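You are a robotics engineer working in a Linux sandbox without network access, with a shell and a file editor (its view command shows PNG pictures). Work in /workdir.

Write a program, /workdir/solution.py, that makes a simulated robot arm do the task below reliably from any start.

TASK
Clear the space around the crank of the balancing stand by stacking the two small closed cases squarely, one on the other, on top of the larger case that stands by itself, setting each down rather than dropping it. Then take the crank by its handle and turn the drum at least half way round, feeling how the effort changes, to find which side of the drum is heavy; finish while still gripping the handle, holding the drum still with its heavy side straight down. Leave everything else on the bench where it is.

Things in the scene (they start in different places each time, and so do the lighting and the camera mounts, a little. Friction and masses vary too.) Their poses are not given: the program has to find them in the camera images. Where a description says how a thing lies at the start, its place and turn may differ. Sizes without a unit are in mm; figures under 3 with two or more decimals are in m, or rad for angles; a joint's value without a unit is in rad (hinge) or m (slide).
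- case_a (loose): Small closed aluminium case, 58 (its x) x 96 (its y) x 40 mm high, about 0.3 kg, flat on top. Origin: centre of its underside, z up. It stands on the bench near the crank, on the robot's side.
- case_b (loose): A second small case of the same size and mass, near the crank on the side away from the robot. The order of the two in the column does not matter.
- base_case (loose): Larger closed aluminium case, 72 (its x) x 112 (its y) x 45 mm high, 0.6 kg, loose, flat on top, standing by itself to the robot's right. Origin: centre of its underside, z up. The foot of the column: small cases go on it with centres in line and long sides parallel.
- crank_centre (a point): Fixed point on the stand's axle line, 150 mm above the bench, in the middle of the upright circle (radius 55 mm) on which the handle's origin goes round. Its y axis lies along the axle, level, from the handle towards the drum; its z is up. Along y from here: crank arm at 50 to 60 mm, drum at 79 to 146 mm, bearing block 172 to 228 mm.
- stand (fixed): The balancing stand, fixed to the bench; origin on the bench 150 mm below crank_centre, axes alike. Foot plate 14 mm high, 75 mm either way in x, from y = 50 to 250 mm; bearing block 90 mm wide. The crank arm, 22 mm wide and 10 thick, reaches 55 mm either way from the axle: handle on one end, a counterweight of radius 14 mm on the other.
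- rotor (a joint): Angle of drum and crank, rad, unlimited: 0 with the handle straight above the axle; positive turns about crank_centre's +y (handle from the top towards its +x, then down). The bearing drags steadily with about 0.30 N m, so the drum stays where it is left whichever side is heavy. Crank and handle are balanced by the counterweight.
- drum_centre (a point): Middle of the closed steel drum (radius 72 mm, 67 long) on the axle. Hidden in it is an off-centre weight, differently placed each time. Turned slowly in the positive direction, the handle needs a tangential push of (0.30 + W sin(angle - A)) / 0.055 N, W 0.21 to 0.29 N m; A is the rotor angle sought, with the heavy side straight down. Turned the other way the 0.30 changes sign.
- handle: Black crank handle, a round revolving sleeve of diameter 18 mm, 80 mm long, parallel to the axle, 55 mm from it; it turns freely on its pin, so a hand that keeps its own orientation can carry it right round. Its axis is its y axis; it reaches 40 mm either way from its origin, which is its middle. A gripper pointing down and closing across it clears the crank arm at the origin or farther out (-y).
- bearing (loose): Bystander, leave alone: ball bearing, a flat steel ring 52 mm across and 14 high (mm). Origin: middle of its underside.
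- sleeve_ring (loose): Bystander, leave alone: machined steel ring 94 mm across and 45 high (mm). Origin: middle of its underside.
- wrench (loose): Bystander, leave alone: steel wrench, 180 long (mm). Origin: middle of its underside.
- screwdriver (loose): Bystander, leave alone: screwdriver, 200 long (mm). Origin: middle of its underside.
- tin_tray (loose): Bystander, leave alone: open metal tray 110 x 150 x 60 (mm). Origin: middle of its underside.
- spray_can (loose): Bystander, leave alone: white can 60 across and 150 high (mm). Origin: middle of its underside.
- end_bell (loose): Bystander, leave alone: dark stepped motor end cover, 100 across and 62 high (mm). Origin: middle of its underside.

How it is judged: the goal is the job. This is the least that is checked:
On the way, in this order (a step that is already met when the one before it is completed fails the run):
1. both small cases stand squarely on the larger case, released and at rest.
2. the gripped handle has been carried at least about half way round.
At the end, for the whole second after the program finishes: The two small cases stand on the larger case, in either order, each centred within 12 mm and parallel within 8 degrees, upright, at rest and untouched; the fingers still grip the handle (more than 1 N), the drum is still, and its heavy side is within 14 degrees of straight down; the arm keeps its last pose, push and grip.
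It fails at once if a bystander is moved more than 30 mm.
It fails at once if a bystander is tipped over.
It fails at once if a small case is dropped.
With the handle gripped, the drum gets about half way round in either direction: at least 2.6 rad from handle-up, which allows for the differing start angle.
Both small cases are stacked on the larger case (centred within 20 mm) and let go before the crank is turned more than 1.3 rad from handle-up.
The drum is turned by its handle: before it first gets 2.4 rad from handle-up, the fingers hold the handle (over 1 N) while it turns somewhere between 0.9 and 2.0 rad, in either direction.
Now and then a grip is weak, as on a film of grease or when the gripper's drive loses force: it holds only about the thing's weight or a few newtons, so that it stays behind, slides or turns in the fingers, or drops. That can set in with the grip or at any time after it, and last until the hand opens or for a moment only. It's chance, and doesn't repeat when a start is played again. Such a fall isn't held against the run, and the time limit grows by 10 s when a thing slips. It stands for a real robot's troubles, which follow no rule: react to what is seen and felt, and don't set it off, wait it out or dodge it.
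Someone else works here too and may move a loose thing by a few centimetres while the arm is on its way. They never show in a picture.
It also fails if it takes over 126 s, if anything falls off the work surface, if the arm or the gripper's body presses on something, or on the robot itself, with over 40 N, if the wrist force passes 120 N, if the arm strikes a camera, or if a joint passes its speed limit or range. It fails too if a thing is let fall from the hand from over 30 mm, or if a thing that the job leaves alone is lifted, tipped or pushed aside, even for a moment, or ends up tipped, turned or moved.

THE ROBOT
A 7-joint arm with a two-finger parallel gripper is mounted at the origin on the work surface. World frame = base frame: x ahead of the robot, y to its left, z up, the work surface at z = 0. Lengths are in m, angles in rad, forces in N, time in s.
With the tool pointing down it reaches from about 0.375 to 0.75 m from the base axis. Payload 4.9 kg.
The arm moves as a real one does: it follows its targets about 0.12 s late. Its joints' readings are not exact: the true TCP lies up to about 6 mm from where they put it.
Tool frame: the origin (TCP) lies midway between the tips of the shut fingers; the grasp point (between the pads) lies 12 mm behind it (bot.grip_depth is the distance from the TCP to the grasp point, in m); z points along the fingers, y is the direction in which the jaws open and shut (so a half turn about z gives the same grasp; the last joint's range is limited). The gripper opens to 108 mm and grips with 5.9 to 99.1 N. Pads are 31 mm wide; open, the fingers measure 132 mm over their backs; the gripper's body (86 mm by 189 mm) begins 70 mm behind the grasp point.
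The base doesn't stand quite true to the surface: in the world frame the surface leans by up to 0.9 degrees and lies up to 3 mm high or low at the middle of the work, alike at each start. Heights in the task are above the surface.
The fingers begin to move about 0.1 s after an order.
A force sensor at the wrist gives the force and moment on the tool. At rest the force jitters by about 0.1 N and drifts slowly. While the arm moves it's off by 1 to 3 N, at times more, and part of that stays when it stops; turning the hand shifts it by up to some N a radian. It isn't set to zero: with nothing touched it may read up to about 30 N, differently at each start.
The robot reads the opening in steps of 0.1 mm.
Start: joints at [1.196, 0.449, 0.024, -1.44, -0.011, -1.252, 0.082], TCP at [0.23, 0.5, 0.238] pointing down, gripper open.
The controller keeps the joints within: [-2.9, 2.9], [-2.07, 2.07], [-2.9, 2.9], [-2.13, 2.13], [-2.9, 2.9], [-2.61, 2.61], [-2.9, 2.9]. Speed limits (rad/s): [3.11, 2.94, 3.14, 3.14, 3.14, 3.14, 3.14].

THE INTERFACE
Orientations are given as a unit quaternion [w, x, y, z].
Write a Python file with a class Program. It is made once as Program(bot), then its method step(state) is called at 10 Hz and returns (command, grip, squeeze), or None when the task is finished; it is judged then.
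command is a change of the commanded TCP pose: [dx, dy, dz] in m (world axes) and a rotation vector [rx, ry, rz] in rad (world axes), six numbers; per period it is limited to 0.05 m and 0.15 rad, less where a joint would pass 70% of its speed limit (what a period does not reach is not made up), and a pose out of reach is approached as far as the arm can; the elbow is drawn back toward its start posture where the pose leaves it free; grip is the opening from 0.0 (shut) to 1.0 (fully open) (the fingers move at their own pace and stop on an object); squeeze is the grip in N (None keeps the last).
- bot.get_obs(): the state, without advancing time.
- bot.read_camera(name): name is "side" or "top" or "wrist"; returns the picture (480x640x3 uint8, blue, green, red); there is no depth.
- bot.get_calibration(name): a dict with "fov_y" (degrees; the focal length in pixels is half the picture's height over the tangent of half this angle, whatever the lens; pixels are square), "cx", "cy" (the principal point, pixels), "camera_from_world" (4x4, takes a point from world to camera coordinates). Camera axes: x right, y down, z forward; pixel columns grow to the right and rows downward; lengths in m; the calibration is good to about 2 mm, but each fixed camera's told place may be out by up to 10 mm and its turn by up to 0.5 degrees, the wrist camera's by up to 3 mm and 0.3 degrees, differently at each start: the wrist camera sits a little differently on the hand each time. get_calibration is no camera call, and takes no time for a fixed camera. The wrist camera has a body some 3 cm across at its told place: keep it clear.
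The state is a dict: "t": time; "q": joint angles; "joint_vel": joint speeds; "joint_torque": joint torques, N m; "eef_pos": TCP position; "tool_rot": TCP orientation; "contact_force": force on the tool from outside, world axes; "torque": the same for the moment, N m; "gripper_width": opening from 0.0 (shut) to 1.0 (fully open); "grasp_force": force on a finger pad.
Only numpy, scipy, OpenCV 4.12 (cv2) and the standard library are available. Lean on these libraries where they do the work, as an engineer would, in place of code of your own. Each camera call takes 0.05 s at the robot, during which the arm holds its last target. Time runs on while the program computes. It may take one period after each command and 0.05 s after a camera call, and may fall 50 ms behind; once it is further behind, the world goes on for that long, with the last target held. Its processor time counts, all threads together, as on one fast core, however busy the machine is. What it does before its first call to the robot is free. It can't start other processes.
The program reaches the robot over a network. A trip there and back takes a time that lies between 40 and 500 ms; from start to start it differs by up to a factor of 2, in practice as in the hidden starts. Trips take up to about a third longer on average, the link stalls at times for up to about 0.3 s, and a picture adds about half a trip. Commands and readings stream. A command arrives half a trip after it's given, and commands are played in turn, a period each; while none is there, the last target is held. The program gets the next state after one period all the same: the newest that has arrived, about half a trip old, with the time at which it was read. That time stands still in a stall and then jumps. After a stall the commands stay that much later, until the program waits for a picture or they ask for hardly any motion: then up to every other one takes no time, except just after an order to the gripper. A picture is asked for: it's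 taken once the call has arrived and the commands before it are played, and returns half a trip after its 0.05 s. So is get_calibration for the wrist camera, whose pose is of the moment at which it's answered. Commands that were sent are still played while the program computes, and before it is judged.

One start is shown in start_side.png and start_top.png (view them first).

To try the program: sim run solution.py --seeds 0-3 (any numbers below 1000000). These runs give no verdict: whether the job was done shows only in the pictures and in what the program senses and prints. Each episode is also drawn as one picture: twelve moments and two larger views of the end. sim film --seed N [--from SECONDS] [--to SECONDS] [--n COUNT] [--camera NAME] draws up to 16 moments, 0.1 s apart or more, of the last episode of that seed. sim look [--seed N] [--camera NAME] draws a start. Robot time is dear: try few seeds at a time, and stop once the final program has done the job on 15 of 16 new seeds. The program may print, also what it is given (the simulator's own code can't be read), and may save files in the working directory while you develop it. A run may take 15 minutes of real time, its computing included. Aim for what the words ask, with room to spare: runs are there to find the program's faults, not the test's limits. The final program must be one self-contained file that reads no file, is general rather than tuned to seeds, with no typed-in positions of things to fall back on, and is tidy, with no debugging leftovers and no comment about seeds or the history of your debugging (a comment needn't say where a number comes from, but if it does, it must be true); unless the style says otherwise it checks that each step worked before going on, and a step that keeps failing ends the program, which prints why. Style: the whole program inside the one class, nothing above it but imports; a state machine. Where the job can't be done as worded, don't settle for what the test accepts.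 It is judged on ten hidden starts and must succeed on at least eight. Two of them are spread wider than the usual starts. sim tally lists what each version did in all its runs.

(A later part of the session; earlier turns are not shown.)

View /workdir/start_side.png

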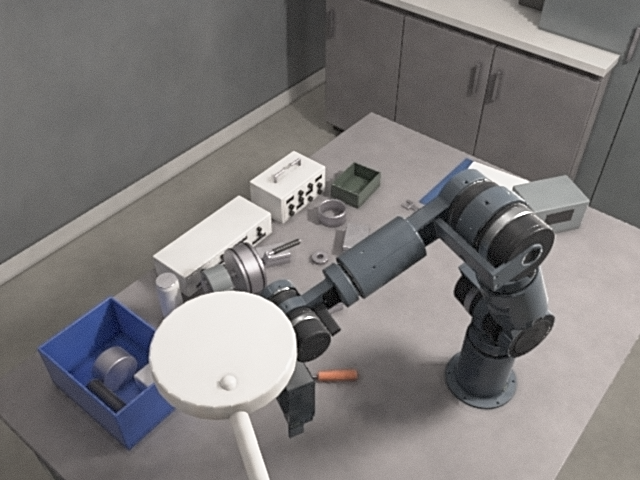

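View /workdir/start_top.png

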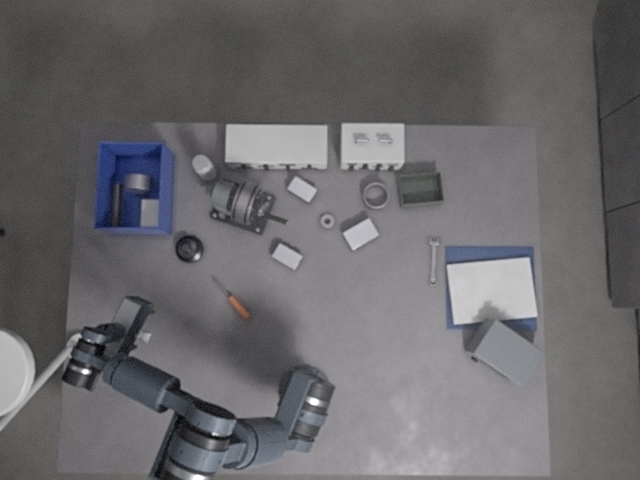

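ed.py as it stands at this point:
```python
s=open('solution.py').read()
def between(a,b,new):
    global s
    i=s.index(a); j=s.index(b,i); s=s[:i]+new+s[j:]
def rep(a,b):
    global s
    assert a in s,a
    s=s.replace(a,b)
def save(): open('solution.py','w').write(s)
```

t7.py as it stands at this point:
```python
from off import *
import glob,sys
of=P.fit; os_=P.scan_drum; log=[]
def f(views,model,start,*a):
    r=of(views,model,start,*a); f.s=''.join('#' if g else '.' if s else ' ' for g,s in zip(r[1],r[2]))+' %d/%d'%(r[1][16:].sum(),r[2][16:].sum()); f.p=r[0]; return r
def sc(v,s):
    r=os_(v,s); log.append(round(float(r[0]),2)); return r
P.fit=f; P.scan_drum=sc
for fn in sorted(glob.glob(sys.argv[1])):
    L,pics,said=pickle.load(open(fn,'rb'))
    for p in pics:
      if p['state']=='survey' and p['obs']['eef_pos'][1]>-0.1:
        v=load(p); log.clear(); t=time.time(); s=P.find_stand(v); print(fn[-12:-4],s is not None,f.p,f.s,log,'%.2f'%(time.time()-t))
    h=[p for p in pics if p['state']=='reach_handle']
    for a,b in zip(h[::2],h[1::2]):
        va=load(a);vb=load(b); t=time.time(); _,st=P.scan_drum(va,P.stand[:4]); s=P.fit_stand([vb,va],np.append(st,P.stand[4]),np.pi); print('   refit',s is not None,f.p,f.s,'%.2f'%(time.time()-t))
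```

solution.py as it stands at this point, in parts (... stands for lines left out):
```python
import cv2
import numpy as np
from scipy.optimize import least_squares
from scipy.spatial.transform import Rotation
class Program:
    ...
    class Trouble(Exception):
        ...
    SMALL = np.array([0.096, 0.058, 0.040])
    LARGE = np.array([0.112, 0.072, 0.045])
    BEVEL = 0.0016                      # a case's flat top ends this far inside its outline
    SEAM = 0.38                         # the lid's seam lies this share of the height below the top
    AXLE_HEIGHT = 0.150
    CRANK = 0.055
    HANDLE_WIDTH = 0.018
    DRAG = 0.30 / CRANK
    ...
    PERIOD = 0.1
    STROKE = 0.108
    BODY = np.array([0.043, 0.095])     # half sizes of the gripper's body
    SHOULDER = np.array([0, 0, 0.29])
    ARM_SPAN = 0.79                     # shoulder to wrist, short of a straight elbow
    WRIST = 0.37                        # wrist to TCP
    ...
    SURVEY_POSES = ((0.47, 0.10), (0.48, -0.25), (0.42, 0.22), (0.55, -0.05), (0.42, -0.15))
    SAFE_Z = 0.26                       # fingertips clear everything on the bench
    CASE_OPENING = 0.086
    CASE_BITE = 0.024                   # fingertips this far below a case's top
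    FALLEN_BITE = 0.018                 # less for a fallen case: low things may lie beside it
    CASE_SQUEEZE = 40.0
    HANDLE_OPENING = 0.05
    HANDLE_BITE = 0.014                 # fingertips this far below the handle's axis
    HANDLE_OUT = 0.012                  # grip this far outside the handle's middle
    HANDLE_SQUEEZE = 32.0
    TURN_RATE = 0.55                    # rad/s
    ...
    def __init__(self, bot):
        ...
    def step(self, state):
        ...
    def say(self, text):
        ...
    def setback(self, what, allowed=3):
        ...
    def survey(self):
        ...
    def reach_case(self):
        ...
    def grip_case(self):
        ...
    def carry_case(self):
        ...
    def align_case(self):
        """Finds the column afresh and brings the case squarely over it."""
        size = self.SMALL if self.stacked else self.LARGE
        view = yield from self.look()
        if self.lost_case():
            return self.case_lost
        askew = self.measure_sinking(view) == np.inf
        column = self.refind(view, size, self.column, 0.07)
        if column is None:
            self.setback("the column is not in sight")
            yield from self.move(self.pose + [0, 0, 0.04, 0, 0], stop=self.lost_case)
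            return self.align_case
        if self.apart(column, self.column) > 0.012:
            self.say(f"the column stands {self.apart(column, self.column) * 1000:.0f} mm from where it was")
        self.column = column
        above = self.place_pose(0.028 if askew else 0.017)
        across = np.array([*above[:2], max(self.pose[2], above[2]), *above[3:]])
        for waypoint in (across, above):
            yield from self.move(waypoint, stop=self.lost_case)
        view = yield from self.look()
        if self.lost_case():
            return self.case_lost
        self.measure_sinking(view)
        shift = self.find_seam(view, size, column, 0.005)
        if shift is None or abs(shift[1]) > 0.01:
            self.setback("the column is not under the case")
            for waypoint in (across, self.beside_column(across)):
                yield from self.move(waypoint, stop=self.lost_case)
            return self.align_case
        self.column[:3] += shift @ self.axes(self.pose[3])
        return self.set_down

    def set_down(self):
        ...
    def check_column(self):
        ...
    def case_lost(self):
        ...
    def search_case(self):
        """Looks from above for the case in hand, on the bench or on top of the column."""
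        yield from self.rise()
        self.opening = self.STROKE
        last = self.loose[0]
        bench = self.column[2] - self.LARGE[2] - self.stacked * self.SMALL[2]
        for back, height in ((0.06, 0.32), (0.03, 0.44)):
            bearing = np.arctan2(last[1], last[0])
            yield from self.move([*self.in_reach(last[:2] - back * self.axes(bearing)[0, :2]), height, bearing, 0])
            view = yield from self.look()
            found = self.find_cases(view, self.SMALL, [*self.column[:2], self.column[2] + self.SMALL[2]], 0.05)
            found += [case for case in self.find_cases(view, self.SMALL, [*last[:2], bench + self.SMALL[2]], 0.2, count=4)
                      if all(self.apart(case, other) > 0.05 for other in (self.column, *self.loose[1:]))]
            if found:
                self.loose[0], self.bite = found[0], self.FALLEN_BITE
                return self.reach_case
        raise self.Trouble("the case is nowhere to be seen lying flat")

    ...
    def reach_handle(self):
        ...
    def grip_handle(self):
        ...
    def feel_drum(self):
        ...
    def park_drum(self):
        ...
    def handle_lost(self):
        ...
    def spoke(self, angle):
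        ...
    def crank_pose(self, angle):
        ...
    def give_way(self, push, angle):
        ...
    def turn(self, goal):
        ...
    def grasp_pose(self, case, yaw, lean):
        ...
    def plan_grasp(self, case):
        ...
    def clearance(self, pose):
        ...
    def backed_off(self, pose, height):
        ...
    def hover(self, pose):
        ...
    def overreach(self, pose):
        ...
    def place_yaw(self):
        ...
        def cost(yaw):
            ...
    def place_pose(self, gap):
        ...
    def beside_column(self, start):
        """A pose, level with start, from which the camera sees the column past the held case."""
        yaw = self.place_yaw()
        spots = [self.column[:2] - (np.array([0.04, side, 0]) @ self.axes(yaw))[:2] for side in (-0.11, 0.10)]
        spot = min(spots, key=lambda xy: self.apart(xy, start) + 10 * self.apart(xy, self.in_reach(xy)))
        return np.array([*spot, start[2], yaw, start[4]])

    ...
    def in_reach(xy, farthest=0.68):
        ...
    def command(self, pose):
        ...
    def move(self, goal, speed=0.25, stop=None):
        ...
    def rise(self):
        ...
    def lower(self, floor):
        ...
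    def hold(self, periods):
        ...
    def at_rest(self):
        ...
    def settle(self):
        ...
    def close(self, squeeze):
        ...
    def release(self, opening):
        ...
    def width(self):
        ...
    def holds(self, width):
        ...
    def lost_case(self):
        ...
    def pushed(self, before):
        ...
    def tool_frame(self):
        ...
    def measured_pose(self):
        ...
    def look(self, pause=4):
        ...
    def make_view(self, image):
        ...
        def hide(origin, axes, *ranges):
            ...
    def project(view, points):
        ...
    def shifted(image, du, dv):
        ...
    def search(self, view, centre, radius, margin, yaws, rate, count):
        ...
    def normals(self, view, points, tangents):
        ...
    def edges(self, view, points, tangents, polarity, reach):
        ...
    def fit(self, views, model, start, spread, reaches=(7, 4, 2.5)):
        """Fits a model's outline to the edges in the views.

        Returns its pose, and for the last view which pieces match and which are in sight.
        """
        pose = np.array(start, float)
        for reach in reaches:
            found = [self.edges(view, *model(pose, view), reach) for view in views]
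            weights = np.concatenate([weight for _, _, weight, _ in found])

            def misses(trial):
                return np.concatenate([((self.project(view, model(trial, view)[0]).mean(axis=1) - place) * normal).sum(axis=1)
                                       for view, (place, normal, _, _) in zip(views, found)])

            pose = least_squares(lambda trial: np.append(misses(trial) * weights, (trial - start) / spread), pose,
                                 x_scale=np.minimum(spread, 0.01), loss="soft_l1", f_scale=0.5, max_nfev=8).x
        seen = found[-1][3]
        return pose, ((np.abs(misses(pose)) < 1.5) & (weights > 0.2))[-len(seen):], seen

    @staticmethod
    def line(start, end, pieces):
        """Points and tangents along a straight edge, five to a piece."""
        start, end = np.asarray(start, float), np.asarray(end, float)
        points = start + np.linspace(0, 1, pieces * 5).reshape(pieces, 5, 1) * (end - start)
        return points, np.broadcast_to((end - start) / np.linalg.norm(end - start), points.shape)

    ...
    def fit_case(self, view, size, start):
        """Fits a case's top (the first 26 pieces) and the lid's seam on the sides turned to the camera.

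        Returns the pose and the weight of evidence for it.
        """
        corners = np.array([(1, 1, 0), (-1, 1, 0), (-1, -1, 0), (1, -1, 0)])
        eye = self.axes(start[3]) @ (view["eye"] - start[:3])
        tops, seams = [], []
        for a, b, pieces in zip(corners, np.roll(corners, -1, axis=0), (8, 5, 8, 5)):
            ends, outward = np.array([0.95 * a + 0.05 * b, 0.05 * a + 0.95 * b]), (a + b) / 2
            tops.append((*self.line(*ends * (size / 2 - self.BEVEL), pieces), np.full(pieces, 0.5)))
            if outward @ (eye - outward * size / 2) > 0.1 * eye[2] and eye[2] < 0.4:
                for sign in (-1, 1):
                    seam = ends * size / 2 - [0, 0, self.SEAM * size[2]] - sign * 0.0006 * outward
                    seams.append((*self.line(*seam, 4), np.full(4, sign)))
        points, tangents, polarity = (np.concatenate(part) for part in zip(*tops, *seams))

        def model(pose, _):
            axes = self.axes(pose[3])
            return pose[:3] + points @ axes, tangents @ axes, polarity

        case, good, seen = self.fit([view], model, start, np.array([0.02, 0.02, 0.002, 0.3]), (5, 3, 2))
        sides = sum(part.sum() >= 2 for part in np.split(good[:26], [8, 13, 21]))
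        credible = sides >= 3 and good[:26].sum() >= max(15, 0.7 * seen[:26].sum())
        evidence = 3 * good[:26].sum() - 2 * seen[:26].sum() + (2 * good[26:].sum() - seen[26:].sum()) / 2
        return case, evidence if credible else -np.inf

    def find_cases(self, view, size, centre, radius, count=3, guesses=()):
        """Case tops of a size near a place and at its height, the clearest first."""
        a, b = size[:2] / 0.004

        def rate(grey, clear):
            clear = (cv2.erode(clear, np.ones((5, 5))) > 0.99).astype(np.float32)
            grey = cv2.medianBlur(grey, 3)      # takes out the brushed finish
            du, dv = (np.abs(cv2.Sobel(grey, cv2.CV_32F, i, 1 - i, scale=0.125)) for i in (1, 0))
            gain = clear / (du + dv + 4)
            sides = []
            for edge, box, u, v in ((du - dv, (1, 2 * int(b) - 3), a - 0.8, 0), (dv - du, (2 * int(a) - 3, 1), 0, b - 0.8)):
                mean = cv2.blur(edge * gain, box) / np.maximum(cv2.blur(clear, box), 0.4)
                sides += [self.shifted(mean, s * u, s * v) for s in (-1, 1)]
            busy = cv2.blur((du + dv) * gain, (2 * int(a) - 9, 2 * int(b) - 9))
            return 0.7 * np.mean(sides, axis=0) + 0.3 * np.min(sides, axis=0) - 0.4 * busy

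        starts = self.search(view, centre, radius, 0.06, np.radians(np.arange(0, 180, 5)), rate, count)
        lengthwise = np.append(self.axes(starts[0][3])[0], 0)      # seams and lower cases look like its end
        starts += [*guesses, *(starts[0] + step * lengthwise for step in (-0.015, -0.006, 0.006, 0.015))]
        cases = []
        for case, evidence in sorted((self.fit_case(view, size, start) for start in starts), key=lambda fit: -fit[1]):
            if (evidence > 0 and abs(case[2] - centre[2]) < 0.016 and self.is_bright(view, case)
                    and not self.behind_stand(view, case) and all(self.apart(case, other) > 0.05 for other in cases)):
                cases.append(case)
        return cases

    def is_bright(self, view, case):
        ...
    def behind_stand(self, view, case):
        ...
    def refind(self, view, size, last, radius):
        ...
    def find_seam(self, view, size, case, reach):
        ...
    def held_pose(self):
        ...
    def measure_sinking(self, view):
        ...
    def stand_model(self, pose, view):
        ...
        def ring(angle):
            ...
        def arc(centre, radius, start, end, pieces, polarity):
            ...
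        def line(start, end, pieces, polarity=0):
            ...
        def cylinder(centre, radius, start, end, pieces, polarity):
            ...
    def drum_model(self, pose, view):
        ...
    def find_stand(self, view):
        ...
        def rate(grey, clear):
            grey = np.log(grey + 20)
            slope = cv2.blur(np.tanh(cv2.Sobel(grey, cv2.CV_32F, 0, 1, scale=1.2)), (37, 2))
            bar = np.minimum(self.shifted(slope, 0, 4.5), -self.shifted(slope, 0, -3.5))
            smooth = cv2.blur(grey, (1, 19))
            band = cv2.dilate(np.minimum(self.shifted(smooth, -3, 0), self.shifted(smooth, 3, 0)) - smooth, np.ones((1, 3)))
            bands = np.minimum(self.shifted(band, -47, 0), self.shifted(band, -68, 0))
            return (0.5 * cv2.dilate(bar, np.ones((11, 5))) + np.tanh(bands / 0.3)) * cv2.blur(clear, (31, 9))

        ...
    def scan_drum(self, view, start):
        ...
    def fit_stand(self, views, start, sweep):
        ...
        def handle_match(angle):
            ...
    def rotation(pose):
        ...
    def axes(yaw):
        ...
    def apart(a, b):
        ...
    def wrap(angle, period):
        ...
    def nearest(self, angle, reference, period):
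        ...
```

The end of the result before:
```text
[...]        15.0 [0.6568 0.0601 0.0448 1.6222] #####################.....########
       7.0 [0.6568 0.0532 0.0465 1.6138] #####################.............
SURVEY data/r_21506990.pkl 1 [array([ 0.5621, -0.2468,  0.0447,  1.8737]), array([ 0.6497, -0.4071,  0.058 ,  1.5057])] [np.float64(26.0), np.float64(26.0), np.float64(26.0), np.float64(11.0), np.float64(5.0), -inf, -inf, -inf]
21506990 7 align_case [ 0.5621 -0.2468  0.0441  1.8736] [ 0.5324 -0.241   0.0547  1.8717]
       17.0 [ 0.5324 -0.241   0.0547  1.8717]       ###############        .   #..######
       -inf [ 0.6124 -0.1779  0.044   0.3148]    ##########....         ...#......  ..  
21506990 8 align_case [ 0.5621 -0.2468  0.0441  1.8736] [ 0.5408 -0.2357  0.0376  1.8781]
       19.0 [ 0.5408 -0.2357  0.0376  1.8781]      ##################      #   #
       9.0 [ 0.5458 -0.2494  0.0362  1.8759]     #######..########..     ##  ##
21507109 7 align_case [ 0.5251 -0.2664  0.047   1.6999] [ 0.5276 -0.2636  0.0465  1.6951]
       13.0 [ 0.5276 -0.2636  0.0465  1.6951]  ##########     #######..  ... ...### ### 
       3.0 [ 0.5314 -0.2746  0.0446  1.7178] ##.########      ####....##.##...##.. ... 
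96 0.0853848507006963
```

```bash
cd /workdir; python3 - <<'E'
from ed import *
between("            def misses(trial):","        seen = found[-1][3]",'''            def misses(trial):
                pieces = (self.project(view, model(trial, view)[0]).mean(axis=1) for view in views)
                return np.concatenate([((piece - place) * normal).sum(axis=1)
                                       for piece, (place, normal, _, _) in zip(pieces, found)])

            def residuals(trial):
                miss = misses(trial) * weights      # softened, so that a wrong edge counts for little
                return np.append(miss / (1 + (miss / 0.8) ** 2) ** 0.25, (trial - start) / spread)

            pose = least_squares(residuals, pose, x_scale=np.minimum(spread, 0.01), max_nfev=8).x
''')
rep("if (evidence > 0 and","if (evidence > (0 if guesses else 12) and")
rep('''        if self.apart(column, self.column) > 0.012:
            self.say(f"the column stands {self.apart(column, self.column) * 1000:.0f} mm from where it was")
        self.column = column
''','''        moved, self.column = self.apart(column, self.column) > 0.012, column
        if moved:
            self.setback("the column has been moved", allowed=4)
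            yield from self.move(self.beside_column(self.pose), stop=self.lost_case)
            return self.align_case
''')
rep("for side in (-0.11, 0.10)]","for side in (-0.115, 0.092)]")
rep('''            found += [case for case in self.find_cases(view, self.SMALL, [*last[:2], bench + self.SMALL[2]], 0.2, count=4)
''','''            fallen = self.find_cases(view, self.SMALL, [*last[:2], bench + self.SMALL[2]], 0.2, count=4)
            found += [case for case in fallen
''')
rep('''            band = cv2.dilate(np.minimum(self.shifted(smooth, -3, 0), self.shifted(smooth, 3, 0)) - smooth, np.ones((1, 3)))
''','''            band = np.minimum(self.shifted(smooth, -3, 0), self.shifted(smooth, 3, 0)) - smooth
            band = cv2.dilate(band, np.ones((1, 3)))
''')
rep('''            for edge, box, u, v in ((du - dv, (1, 2 * int(b) - 3), a - 0.8, 0), (dv - du, (2 * int(a) - 3, 1), 0, b - 0.8)):
''','''            for edge, box, u, v in ((du - dv, (1, 2 * int(b) - 3), a - 0.8, 0),
                                    (dv - du, (2 * int(a) - 3, 1), 0, b - 0.8)):
''')
rep('''"""Looks from above for the case in hand, on''','''"""Looks from above for the missing case, on''')
save()
E
awk 'length>120{print FILENAME": "FNR": "length}' solution.py; python3 t8.py 'data/r_214[4-9]*' 'data/r_215*'; python3 t7.py 'data/r_214[4-9]*' | cut -c1-130;  python3 t7.py 'data/r_215*' | cut -c1-170
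```

```text
21444014 6 align_case [ 0.5463 -0.3356  0.045   1.7312] [ 0.5546 -0.3348  0.0434  1.7353]
       20.0 [ 0.5546 -0.3348  0.0434  1.7353] #.######.###    ########## ### ..#### ### 
       10.5 [ 0.5474 -0.336   0.0434  1.7273]   ##########  ##.....#####  .. .##########
SURVEY data/r_21458973.pkl 1 [array([ 0.4609, -0.3007,  0.0448,  1.7744]), array([0.4549, 0.066 , 0.0455, 1.2338])] [np.float64(26.0), np.float64(26.0), np.float64(26.0), np.float64(26.0), np.float64(17.0), -inf, -inf, -inf]
21459210 6 align_case [ 0.4542 -0.2065  0.0455  2.3976] [ 0.4427 -0.186   0.0442  2.3942]
       27.0 [ 0.4427 -0.186   0.0442  2.3942] #############.#.###################.######
       21.0 [ 0.448  -0.1874  0.0486  2.3817] ##################.#.######...####.##..##.
21459230 6 align_case [ 0.462  -0.1627  0.0464  1.9213] [ 0.4804 -0.1668  0.0427  1.9263]
       27.0 [ 0.4804 -0.1668  0.0427  1.9263] ###########################..####.
       -inf [ 0.4609 -0.1132  0.0431  1.9181] ....####.....####.    ####........##  #.. 
21483249 7 align_case [ 0.401  -0.2809  0.0469  1.1617] [ 0.4157 -0.2657  0.0433  1.1633]
       12.0 [ 0.4157 -0.2657  0.0433  1.1633] ########.#...######..###############..##..
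       -inf [ 0.4165 -0.2716  0.0488  1.1216] ..###.#.#...###....##..###...#.######.####
21484502 11 reach_case [ 0.6761 -0.0747  0.0451  1.7182] [ 0.6759 -0.0746  0.0447  1.7191]
       30.0 [ 0.6759 -0.0746  0.0447  1.7191] ##################################
       26.0 [ 0.6765 -0.08    0.0478  1.7163] ##########################....####
SURVEY data/r_21505170.pkl 1 [array([ 0.5288, -0.2103,  0.0455,  1.4746]), array([0.4241, 0.0714, 0.0462, 1.2761])] [np.float64(26.0), np.float64(26.0), np.float64(26.0), np.float64(15.0), np.float64(8.0), np.float64(5.0), -inf, -inf]
21505170 10 reach_case [ 0.532  -0.2214  0.0834  1.4686] [ 0.534  -0.2057  0.0835  1.4732]
       30.0 [ 0.534  -0.2057  0.0835  1.4732] ##################################
       12.0 [ 0.532  -0.2241  0.0844  1.4698] #############.#######.....########
21505210 7 align_case [ 0.5737 -0.3338  0.0435  1.605 ] [ 0.5791 -0.3466  0.043   1.6027]
       15.0 [ 0.5791 -0.3466  0.043   1.6027] ....####.###   ########### ### ###########
       -inf [ 0.5787 -0.3774  0.043   1.5581] #.####.           ###.....#.. #.. 
21505210 8 align_case [ 0.5737 -0.3338  0.0435  1.605 ] [ 0.5774 -0.3488  0.0462  1.6099]
       19.0 [ 0.5774 -0.3488  0.0462  1.6099] ########################.. .## ...
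       18.0 [ 0.579  -0.3461  0.0433  1.604 ] #....###.################# ### ###########
21505210 11 reach_case [0.6529 0.0529 0.0422 1.611 ] [0.6563 0.0603 0.0425 1.6271]
       28.0 [0.6563 0.0603 0.0425 1.6271] ##############################..##
       -inf [0.5879 0.0951 0.0422 1.5191]      ........###.....###  ........
21505210 12 reach_case [0.6563 0.0603 0.0428 1.6264] [0.6568 0.0607 0.0425 1.6209]
       12.0 [0.6568 0.0607 0.0425 1.6209] #################..###....########
       11.0 [0.657  0.0515 0.045  1.6159] #####################.....####....
21506990 2 reach_case [0.4451 0.0909 0.0425 1.5905] [0.4435 0.0913 0.0411 1.5851]
       24.0 [0.4435 0.0913 0.0411 1.5851] ############################......
       20.0 [0.4434 0.0957 0.043  1.5837] ##########..##############....####
21506990 7 align_case [ 0.5621 -0.2468  0.0441  1.8736] None
       -inf [ 0.5382 -0.2381  0.044   1.871 ]       ..##############       .   ...######
       -inf [ 0.6125 -0.1776  0.0438  0.3182]    ##########....         .#.#...#..  ..  
21506990 8 align_case [ 0.5621 -0.2468  0.0441  1.8736] [ 0.5399 -0.2363  0.0398  1.8801]
       19.0 [ 0.5399 -0.2363  0.0398  1.8801]      ##################      #   #
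       -inf [ 0.5915 -0.1791  0.0441  1.8748]  ..#####....#........###   .## .##.......#
21507109 7 align_case [ 0.5251 -0.2664  0.047   1.6999] [ 0.5298 -0.2625  0.0446  1.7107]
       13.0 [ 0.5298 -0.2625  0.0446  1.7107]  #.########     #######..  .## ..#### ### 
       -inf [ 0.5291 -0.2693  0.0472  1.7298]  ######.###      ####..... ..# ..#... ### 
96 0.10377177099386851
21444014 True [ 0.4978  0.1627  0.1543 -1.1106 -0.4605] ##################################   ###   ###########.#######.. 39/42 [0.
   refit True [ 0.5021  0.1631  0.1539 -1.1131 -0.4575] ###################################    ##     ###############.## 38/39 0.4
21458973 True [ 0.5798  0.1065  0.1533 -1.7513 -0.0117] ##############################################################.# 47/48 [0.
   refit True [ 0.5831  0.1072  0.1533 -1.7496 -0.0302] ###################################    #      .##.############## 36/38 0.4
21459210 True [ 0.5653  0.054   0.1558 -1.6203 -0.2098] ##################.##########################################.## 46/48 [0.
   refit True [ 0.5687  0.0547  0.1542 -1.6199 -0.2201] ###################################    #      ####...#########.. 33/38 0.4
21459230 True [ 0.5704  0.1087  0.1536 -1.2577  0.0025] #################################################.############## 47/48 [0.
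   refit True [ 0.5727  0.113   0.1534 -1.256   0.0057] ###################################           #####.############ 36/37 0.4
21459640 True [ 0.4877  0.1081  0.1561 -0.8541  0.4372] ############################################################.### 47/48 [0.
   refit True [ 0.4892  0.1099  0.1544 -0.8532  0.4249] ###################################    ##     ######.#######.### 37/39 0.4
21477603 True [ 0.5501  0.1735  0.1544 -1.5328  0.3036] ############################################################..## 46/48 [0.
21477603 True [ 0.5494  0.1743  0.1528 -1.5297  0.3027] #################################################.############## 47/48 [0.
21477603 False [ 0.5487  0.1378  0.1489 -1.5829  0.1257] ##########...#...#.###......#..#.#########  ###.#.#..#...#.....# 23/46 [-
   refit True [ 0.5492  0.1747  0.1511 -1.5304  0.2929] ################   ### ##### #####     #      ##############..## 30/32 0.4
   refit True [ 0.5492  0.1732  0.1534 -1.5297  2.63  ] ###################################    #      ################## 38/38 0.4
   refit True [ 0.5493  0.1735  0.1535 -1.5286  2.8882] ###################################    #      ################## 38/38 0.4
21482935 True [ 0.5907 -0.0051  0.1546 -1.8493 -0.1236] ###################  ################## ##### .##.#####.#####.## 40/44 [0.
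   refit True [ 0.5966 -0.0038  0.1558 -1.847  -0.1501] ###################################           ###########.##..## 34/37 0.4
21483249 True [ 0.5688  0.1032  0.1551 -1.3019 -0.0425] #################################################.#..#######..## 43/48 [0.
   refit True [ 0.5725  0.1055  0.1554 -1.3    -0.0452] ################.###.##############    #      ###.#..########### 33/38 0.4
21484502 True [ 0.5494 -0.0096  0.1558 -1.6088  0.4573] ################.####.########################.################# 45/48 [0.
   refit True [ 0.5529 -0.0076  0.1549 -1.6032  0.4353] ################   ###  ####  ####            .  #.##..##.###### 22/27 0.4
   refit True [ 0.5512 -0.0079  0.1569 -1.6087  1.4237] ################   #.#  ####  ####     #      #   .###.######### 24/27 0.4
   refit True [ 0.5525 -0.0078  0.1556 -1.6055  2.8   ] ################   ### ##### #####     #      ####.############# 31/32 0.4
21505170 True [ 0.5454  0.0813  0.1564 -1.8058  0.016 ] ###################################################..########### 46/48 [0.57, 0.55, 0.0, 0.15, 0.57] 0.55
21505210 True [ 0.5325  0.113   0.155  -1.6563 -0.3732] ##############################################.###...########### 44/48 [0.4, 0.45, 0.03, 0.04, -0.01] 0.50
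21506990 True [ 0.5668  0.1367  0.1532 -1.5954  0.2986] ##################################################...#######..## 43/48 [0.56, 0.54, 0.02, 0.01, 0.14] 0.51
21507109 True [ 0.5737  0.0655  0.1562 -1.9651 -0.4264] #####################.################# ##### .#####.#########.# 42/46 [0.43, 0.45, 0.05, 0.01, 0.09] 0.50
```

```bash
cd /workdir; python3 - <<'E'
from ed import *
between("            def residuals(trial):","        seen = found[-1][3]",'''            pose = least_squares(lambda trial: np.append(misses(trial) * weights, (trial - start) / spread), pose,
                                 x_scale=np.minimum(spread, 0.01), loss=loss, f_scale=0.5, max_nfev=10).x
''')
rep('''        pose = np.array(start, float)
        for reach in reaches:''','''        def loss(squares):
            """Soft on the edges, some of which are wrong; plain squares on the pull to the start."""
            root = np.sqrt(1 + squares)
            rho = np.array([2 * (root - 1), 1 / root, -0.5 / root ** 3])
            rho[0, -len(start):], rho[1, -len(start):], rho[2, -len(start):] = squares[-len(start):], 1, 0
            return rho

        pose = np.array(start, float)
        for reach in reaches:''')
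between("        cases = []\n","            if (evidence >",'''        fits = [self.fit_case(view, size, start) for start in starts]
        fits.sort(key=lambda fit: -fit[1] + sum(min(self.apart(fit[0], guess) / 0.002, 5) for guess in guesses))
        cases = []
        for case, evidence in fits:
''')
rep("np.array([0.02, 0.02, 0.002, 0.3]), (5, 3, 2))","np.array([0.02, 0.02, 0.0025, 0.3]), (5, 3, 2))")
save()
E
python3 t8.py 'data/r_214[4-9]*' 'data/r_215*'; python3 t7.py 'data/r_214[78]*' | cut -c1-130
```

```text
21444014 6 align_case [ 0.5463 -0.3356  0.045   1.7312] [ 0.5546 -0.3348  0.0434  1.7352]
       20.0 [ 0.5546 -0.3348  0.0434  1.7352] #.######.###    ########## ### ..#### ### 
       10.5 [ 0.5474 -0.3359  0.0433  1.7269]   ##########  ##.....#####  .. .##########
21444014 10 reach_case [0.6447 0.1585 0.0434 2.0669] [0.6443 0.1594 0.0412 2.063 ]
       27.0 [0.6474 0.154  0.0465 2.0692] ####################.#############
       25.0 [0.6443 0.1594 0.0412 2.063 ] #####################     ########
SURVEY data/r_21458973.pkl 1 [array([ 0.4608, -0.3007,  0.0446,  1.7738]), array([0.4546, 0.0662, 0.0454, 1.2229])] [np.float64(26.0), np.float64(26.0), np.float64(26.0), np.float64(26.0), np.float64(14.0), -inf, -inf, -inf]
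21459210 6 align_case [ 0.4542 -0.2065  0.0455  2.3976] [ 0.4427 -0.186   0.044   2.394 ]
       27.0 [ 0.4427 -0.186   0.044   2.394 ] #############.#.###################.######
       21.0 [ 0.4481 -0.1874  0.0488  2.3818] ##################.#.######...####.##..##.
21459230 6 align_case [ 0.462  -0.1627  0.0464  1.9213] [ 0.4804 -0.1668  0.0426  1.9262]
       27.0 [ 0.4804 -0.1668  0.0426  1.9262] ###########################..####.
       -inf [ 0.4607 -0.1129  0.0427  1.918 ] ....####.....####.    ####........##  #.. 
21483249 7 align_case [ 0.401  -0.2809  0.0469  1.1617] [ 0.4152 -0.2652  0.0425  1.1763]
       34.0 [ 0.4152 -0.2652  0.0425  1.1763] ##########################################
       -inf [ 0.4165 -0.2717  0.0491  1.1221] ..###.#.#...###....##.####...#.######.###.
21484502 2 reach_case [ 0.4292 -0.0457  0.0474  1.4595] [ 0.4301 -0.0449  0.0467  1.462 ]
       30.0 [ 0.4301 -0.0449  0.0467  1.462 ] ##################################
       26.0 [ 0.4294 -0.0496  0.0512  1.4571] ###########################....###
21484502 11 reach_case [ 0.6761 -0.0747  0.0451  1.7182] [ 0.6759 -0.0746  0.0446  1.7187]
       30.0 [ 0.6759 -0.0746  0.0445  1.7184] ##################################
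       26.0 [ 0.6764 -0.0802  0.049   1.717 ] ##########################....####
SURVEY data/r_21505170.pkl 1 [array([ 0.5288, -0.2104,  0.0457,  1.4746]), array([0.4244, 0.071 , 0.0468, 1.273 ])] [np.float64(26.0), np.float64(26.0), np.float64(26.0), np.float64(15.0), np.float64(11.0), np.float64(5.0), -inf, -inf]
21505170 10 reach_case [ 0.532  -0.2214  0.0834  1.4686] [ 0.534  -0.2057  0.0835  1.4734]
       30.0 [ 0.534  -0.2057  0.0835  1.4734] ##################################
       12.0 [ 0.532  -0.2242  0.0848  1.471 ] #############.#######.....########
21505210 7 align_case [ 0.5737 -0.3338  0.0435  1.605 ] [ 0.579  -0.3466  0.043   1.6032]
       15.0 [ 0.579  -0.3466  0.043   1.6032] ....####.###   ########### ### ###########
       8.0 [ 0.5806 -0.3428  0.0401  1.5901] ##.#.###....   ########### ### ###....####
21505210 8 align_case [ 0.5737 -0.3338  0.0435  1.605 ] [ 0.5772 -0.3488  0.0467  1.6108]
       25.0 [ 0.5772 -0.3488  0.0467  1.6108] ########################## .## ...
       18.0 [ 0.5789 -0.3461  0.0434  1.6043] #....###.################# ### ###########
21505210 11 reach_case [0.6529 0.0529 0.0422 1.611 ] [0.6563 0.0604 0.0425 1.6267]
       30.0 [0.6563 0.0604 0.0425 1.6267] ##################################
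       6.0 [0.6568 0.0456 0.0446 1.6065] #############.#######......##.....
21505210 12 reach_case [0.6563 0.0603 0.0428 1.6264] [0.6567 0.06   0.0451 1.6227]
       12.0 [0.6568 0.0608 0.042  1.6209] ################.####.....########
       7.0 [0.6569 0.0534 0.0456 1.6147] #####################.............
21506990 7 align_case [ 0.5621 -0.2468  0.0441  1.8736] None
       -inf [ 0.5353 -0.2394  0.049   1.8694]       ..##############       .   #..######
       -inf [ 0.6123 -0.1778  0.044   0.3172]    ##########....         ...#......  ..  
21506990 8 align_case [ 0.5621 -0.2468  0.0441  1.8736] [ 0.5403 -0.2361  0.0388  1.8794]
       19.0 [ 0.5403 -0.2361  0.0388  1.8794]      ##################      #   #
       -inf [ 0.5915 -0.1791  0.0441  1.8749]  ..#####....#........###   .## .##.......#
21507109 7 align_case [ 0.5251 -0.2664  0.047   1.6999] [ 0.5276 -0.2636  0.0465  1.6953]
       13.0 [ 0.5276 -0.2636  0.0465  1.6953]  ##########     #######..  ... ...### ### 
       2.0 [ 0.5313 -0.2748  0.0449  1.7198] ##.########      ####....#..##...##.. ... 
96 0.09176921099424362
21477603 True [ 0.55    0.1736  0.1543 -1.5329  0.3041] ############################################################..## 46/48 [0.
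21477603 True [ 0.5495  0.1743  0.1528 -1.5296  0.3021] #################################################.############## 47/48 [0.
21477603 False [ 0.5485  0.1384  0.1481 -1.5872  0.1285] ##########...#.#.#####......#..#.#########  ###.#.#......#.....# 23/46 [-
   refit True [ 0.5492  0.1747  0.1512 -1.5303  0.293 ] ################   ### ##### #####     #      ##############.### 31/32 0.3
   refit True [ 0.5493  0.1733  0.1533 -1.5296  2.6307] ###################################    #      ################## 38/38 0.3
   refit True [ 0.5493  0.1735  0.1535 -1.5283  2.8886] ###################################    #      ################## 38/38 0.3
21482935 True [ 0.5905 -0.005   0.1537 -1.8499 -0.1166] ###################  ################## ##### ###.#####.###.#..# 39/44 [0.
   refit True [ 0.5964 -0.0039  0.1561 -1.8491 -0.1473] #################.#################           ###########.##..## 33/37 0.3
21483249 True [ 0.5688  0.1032  0.1553 -1.3021 -0.0426] #################################################.#..#######.### 44/48 [0.
   refit True [ 0.5725  0.1054  0.1555 -1.2985 -0.0449] ####################.##############    #      ###.############## 36/38 0.3
21484502 True [ 0.5493 -0.0096  0.1558 -1.609   0.4578] ################.####.########################.################# 45/48 [0.
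   refit True [ 0.553  -0.0076  0.1548 -1.603   0.4336] ################   ###  ####  ####            .  #.##..##.###### 22/27 0.3
   refit True [ 0.5511 -0.0079  0.157  -1.6086  1.4245] ################   #.#  ####  ####     #      #   .###.######### 24/27 0.3
   refit True [ 0.5525 -0.0079  0.1557 -1.6054  2.8003] ################   ### ##### #####     #      ####.############# 31/32 0.3
```

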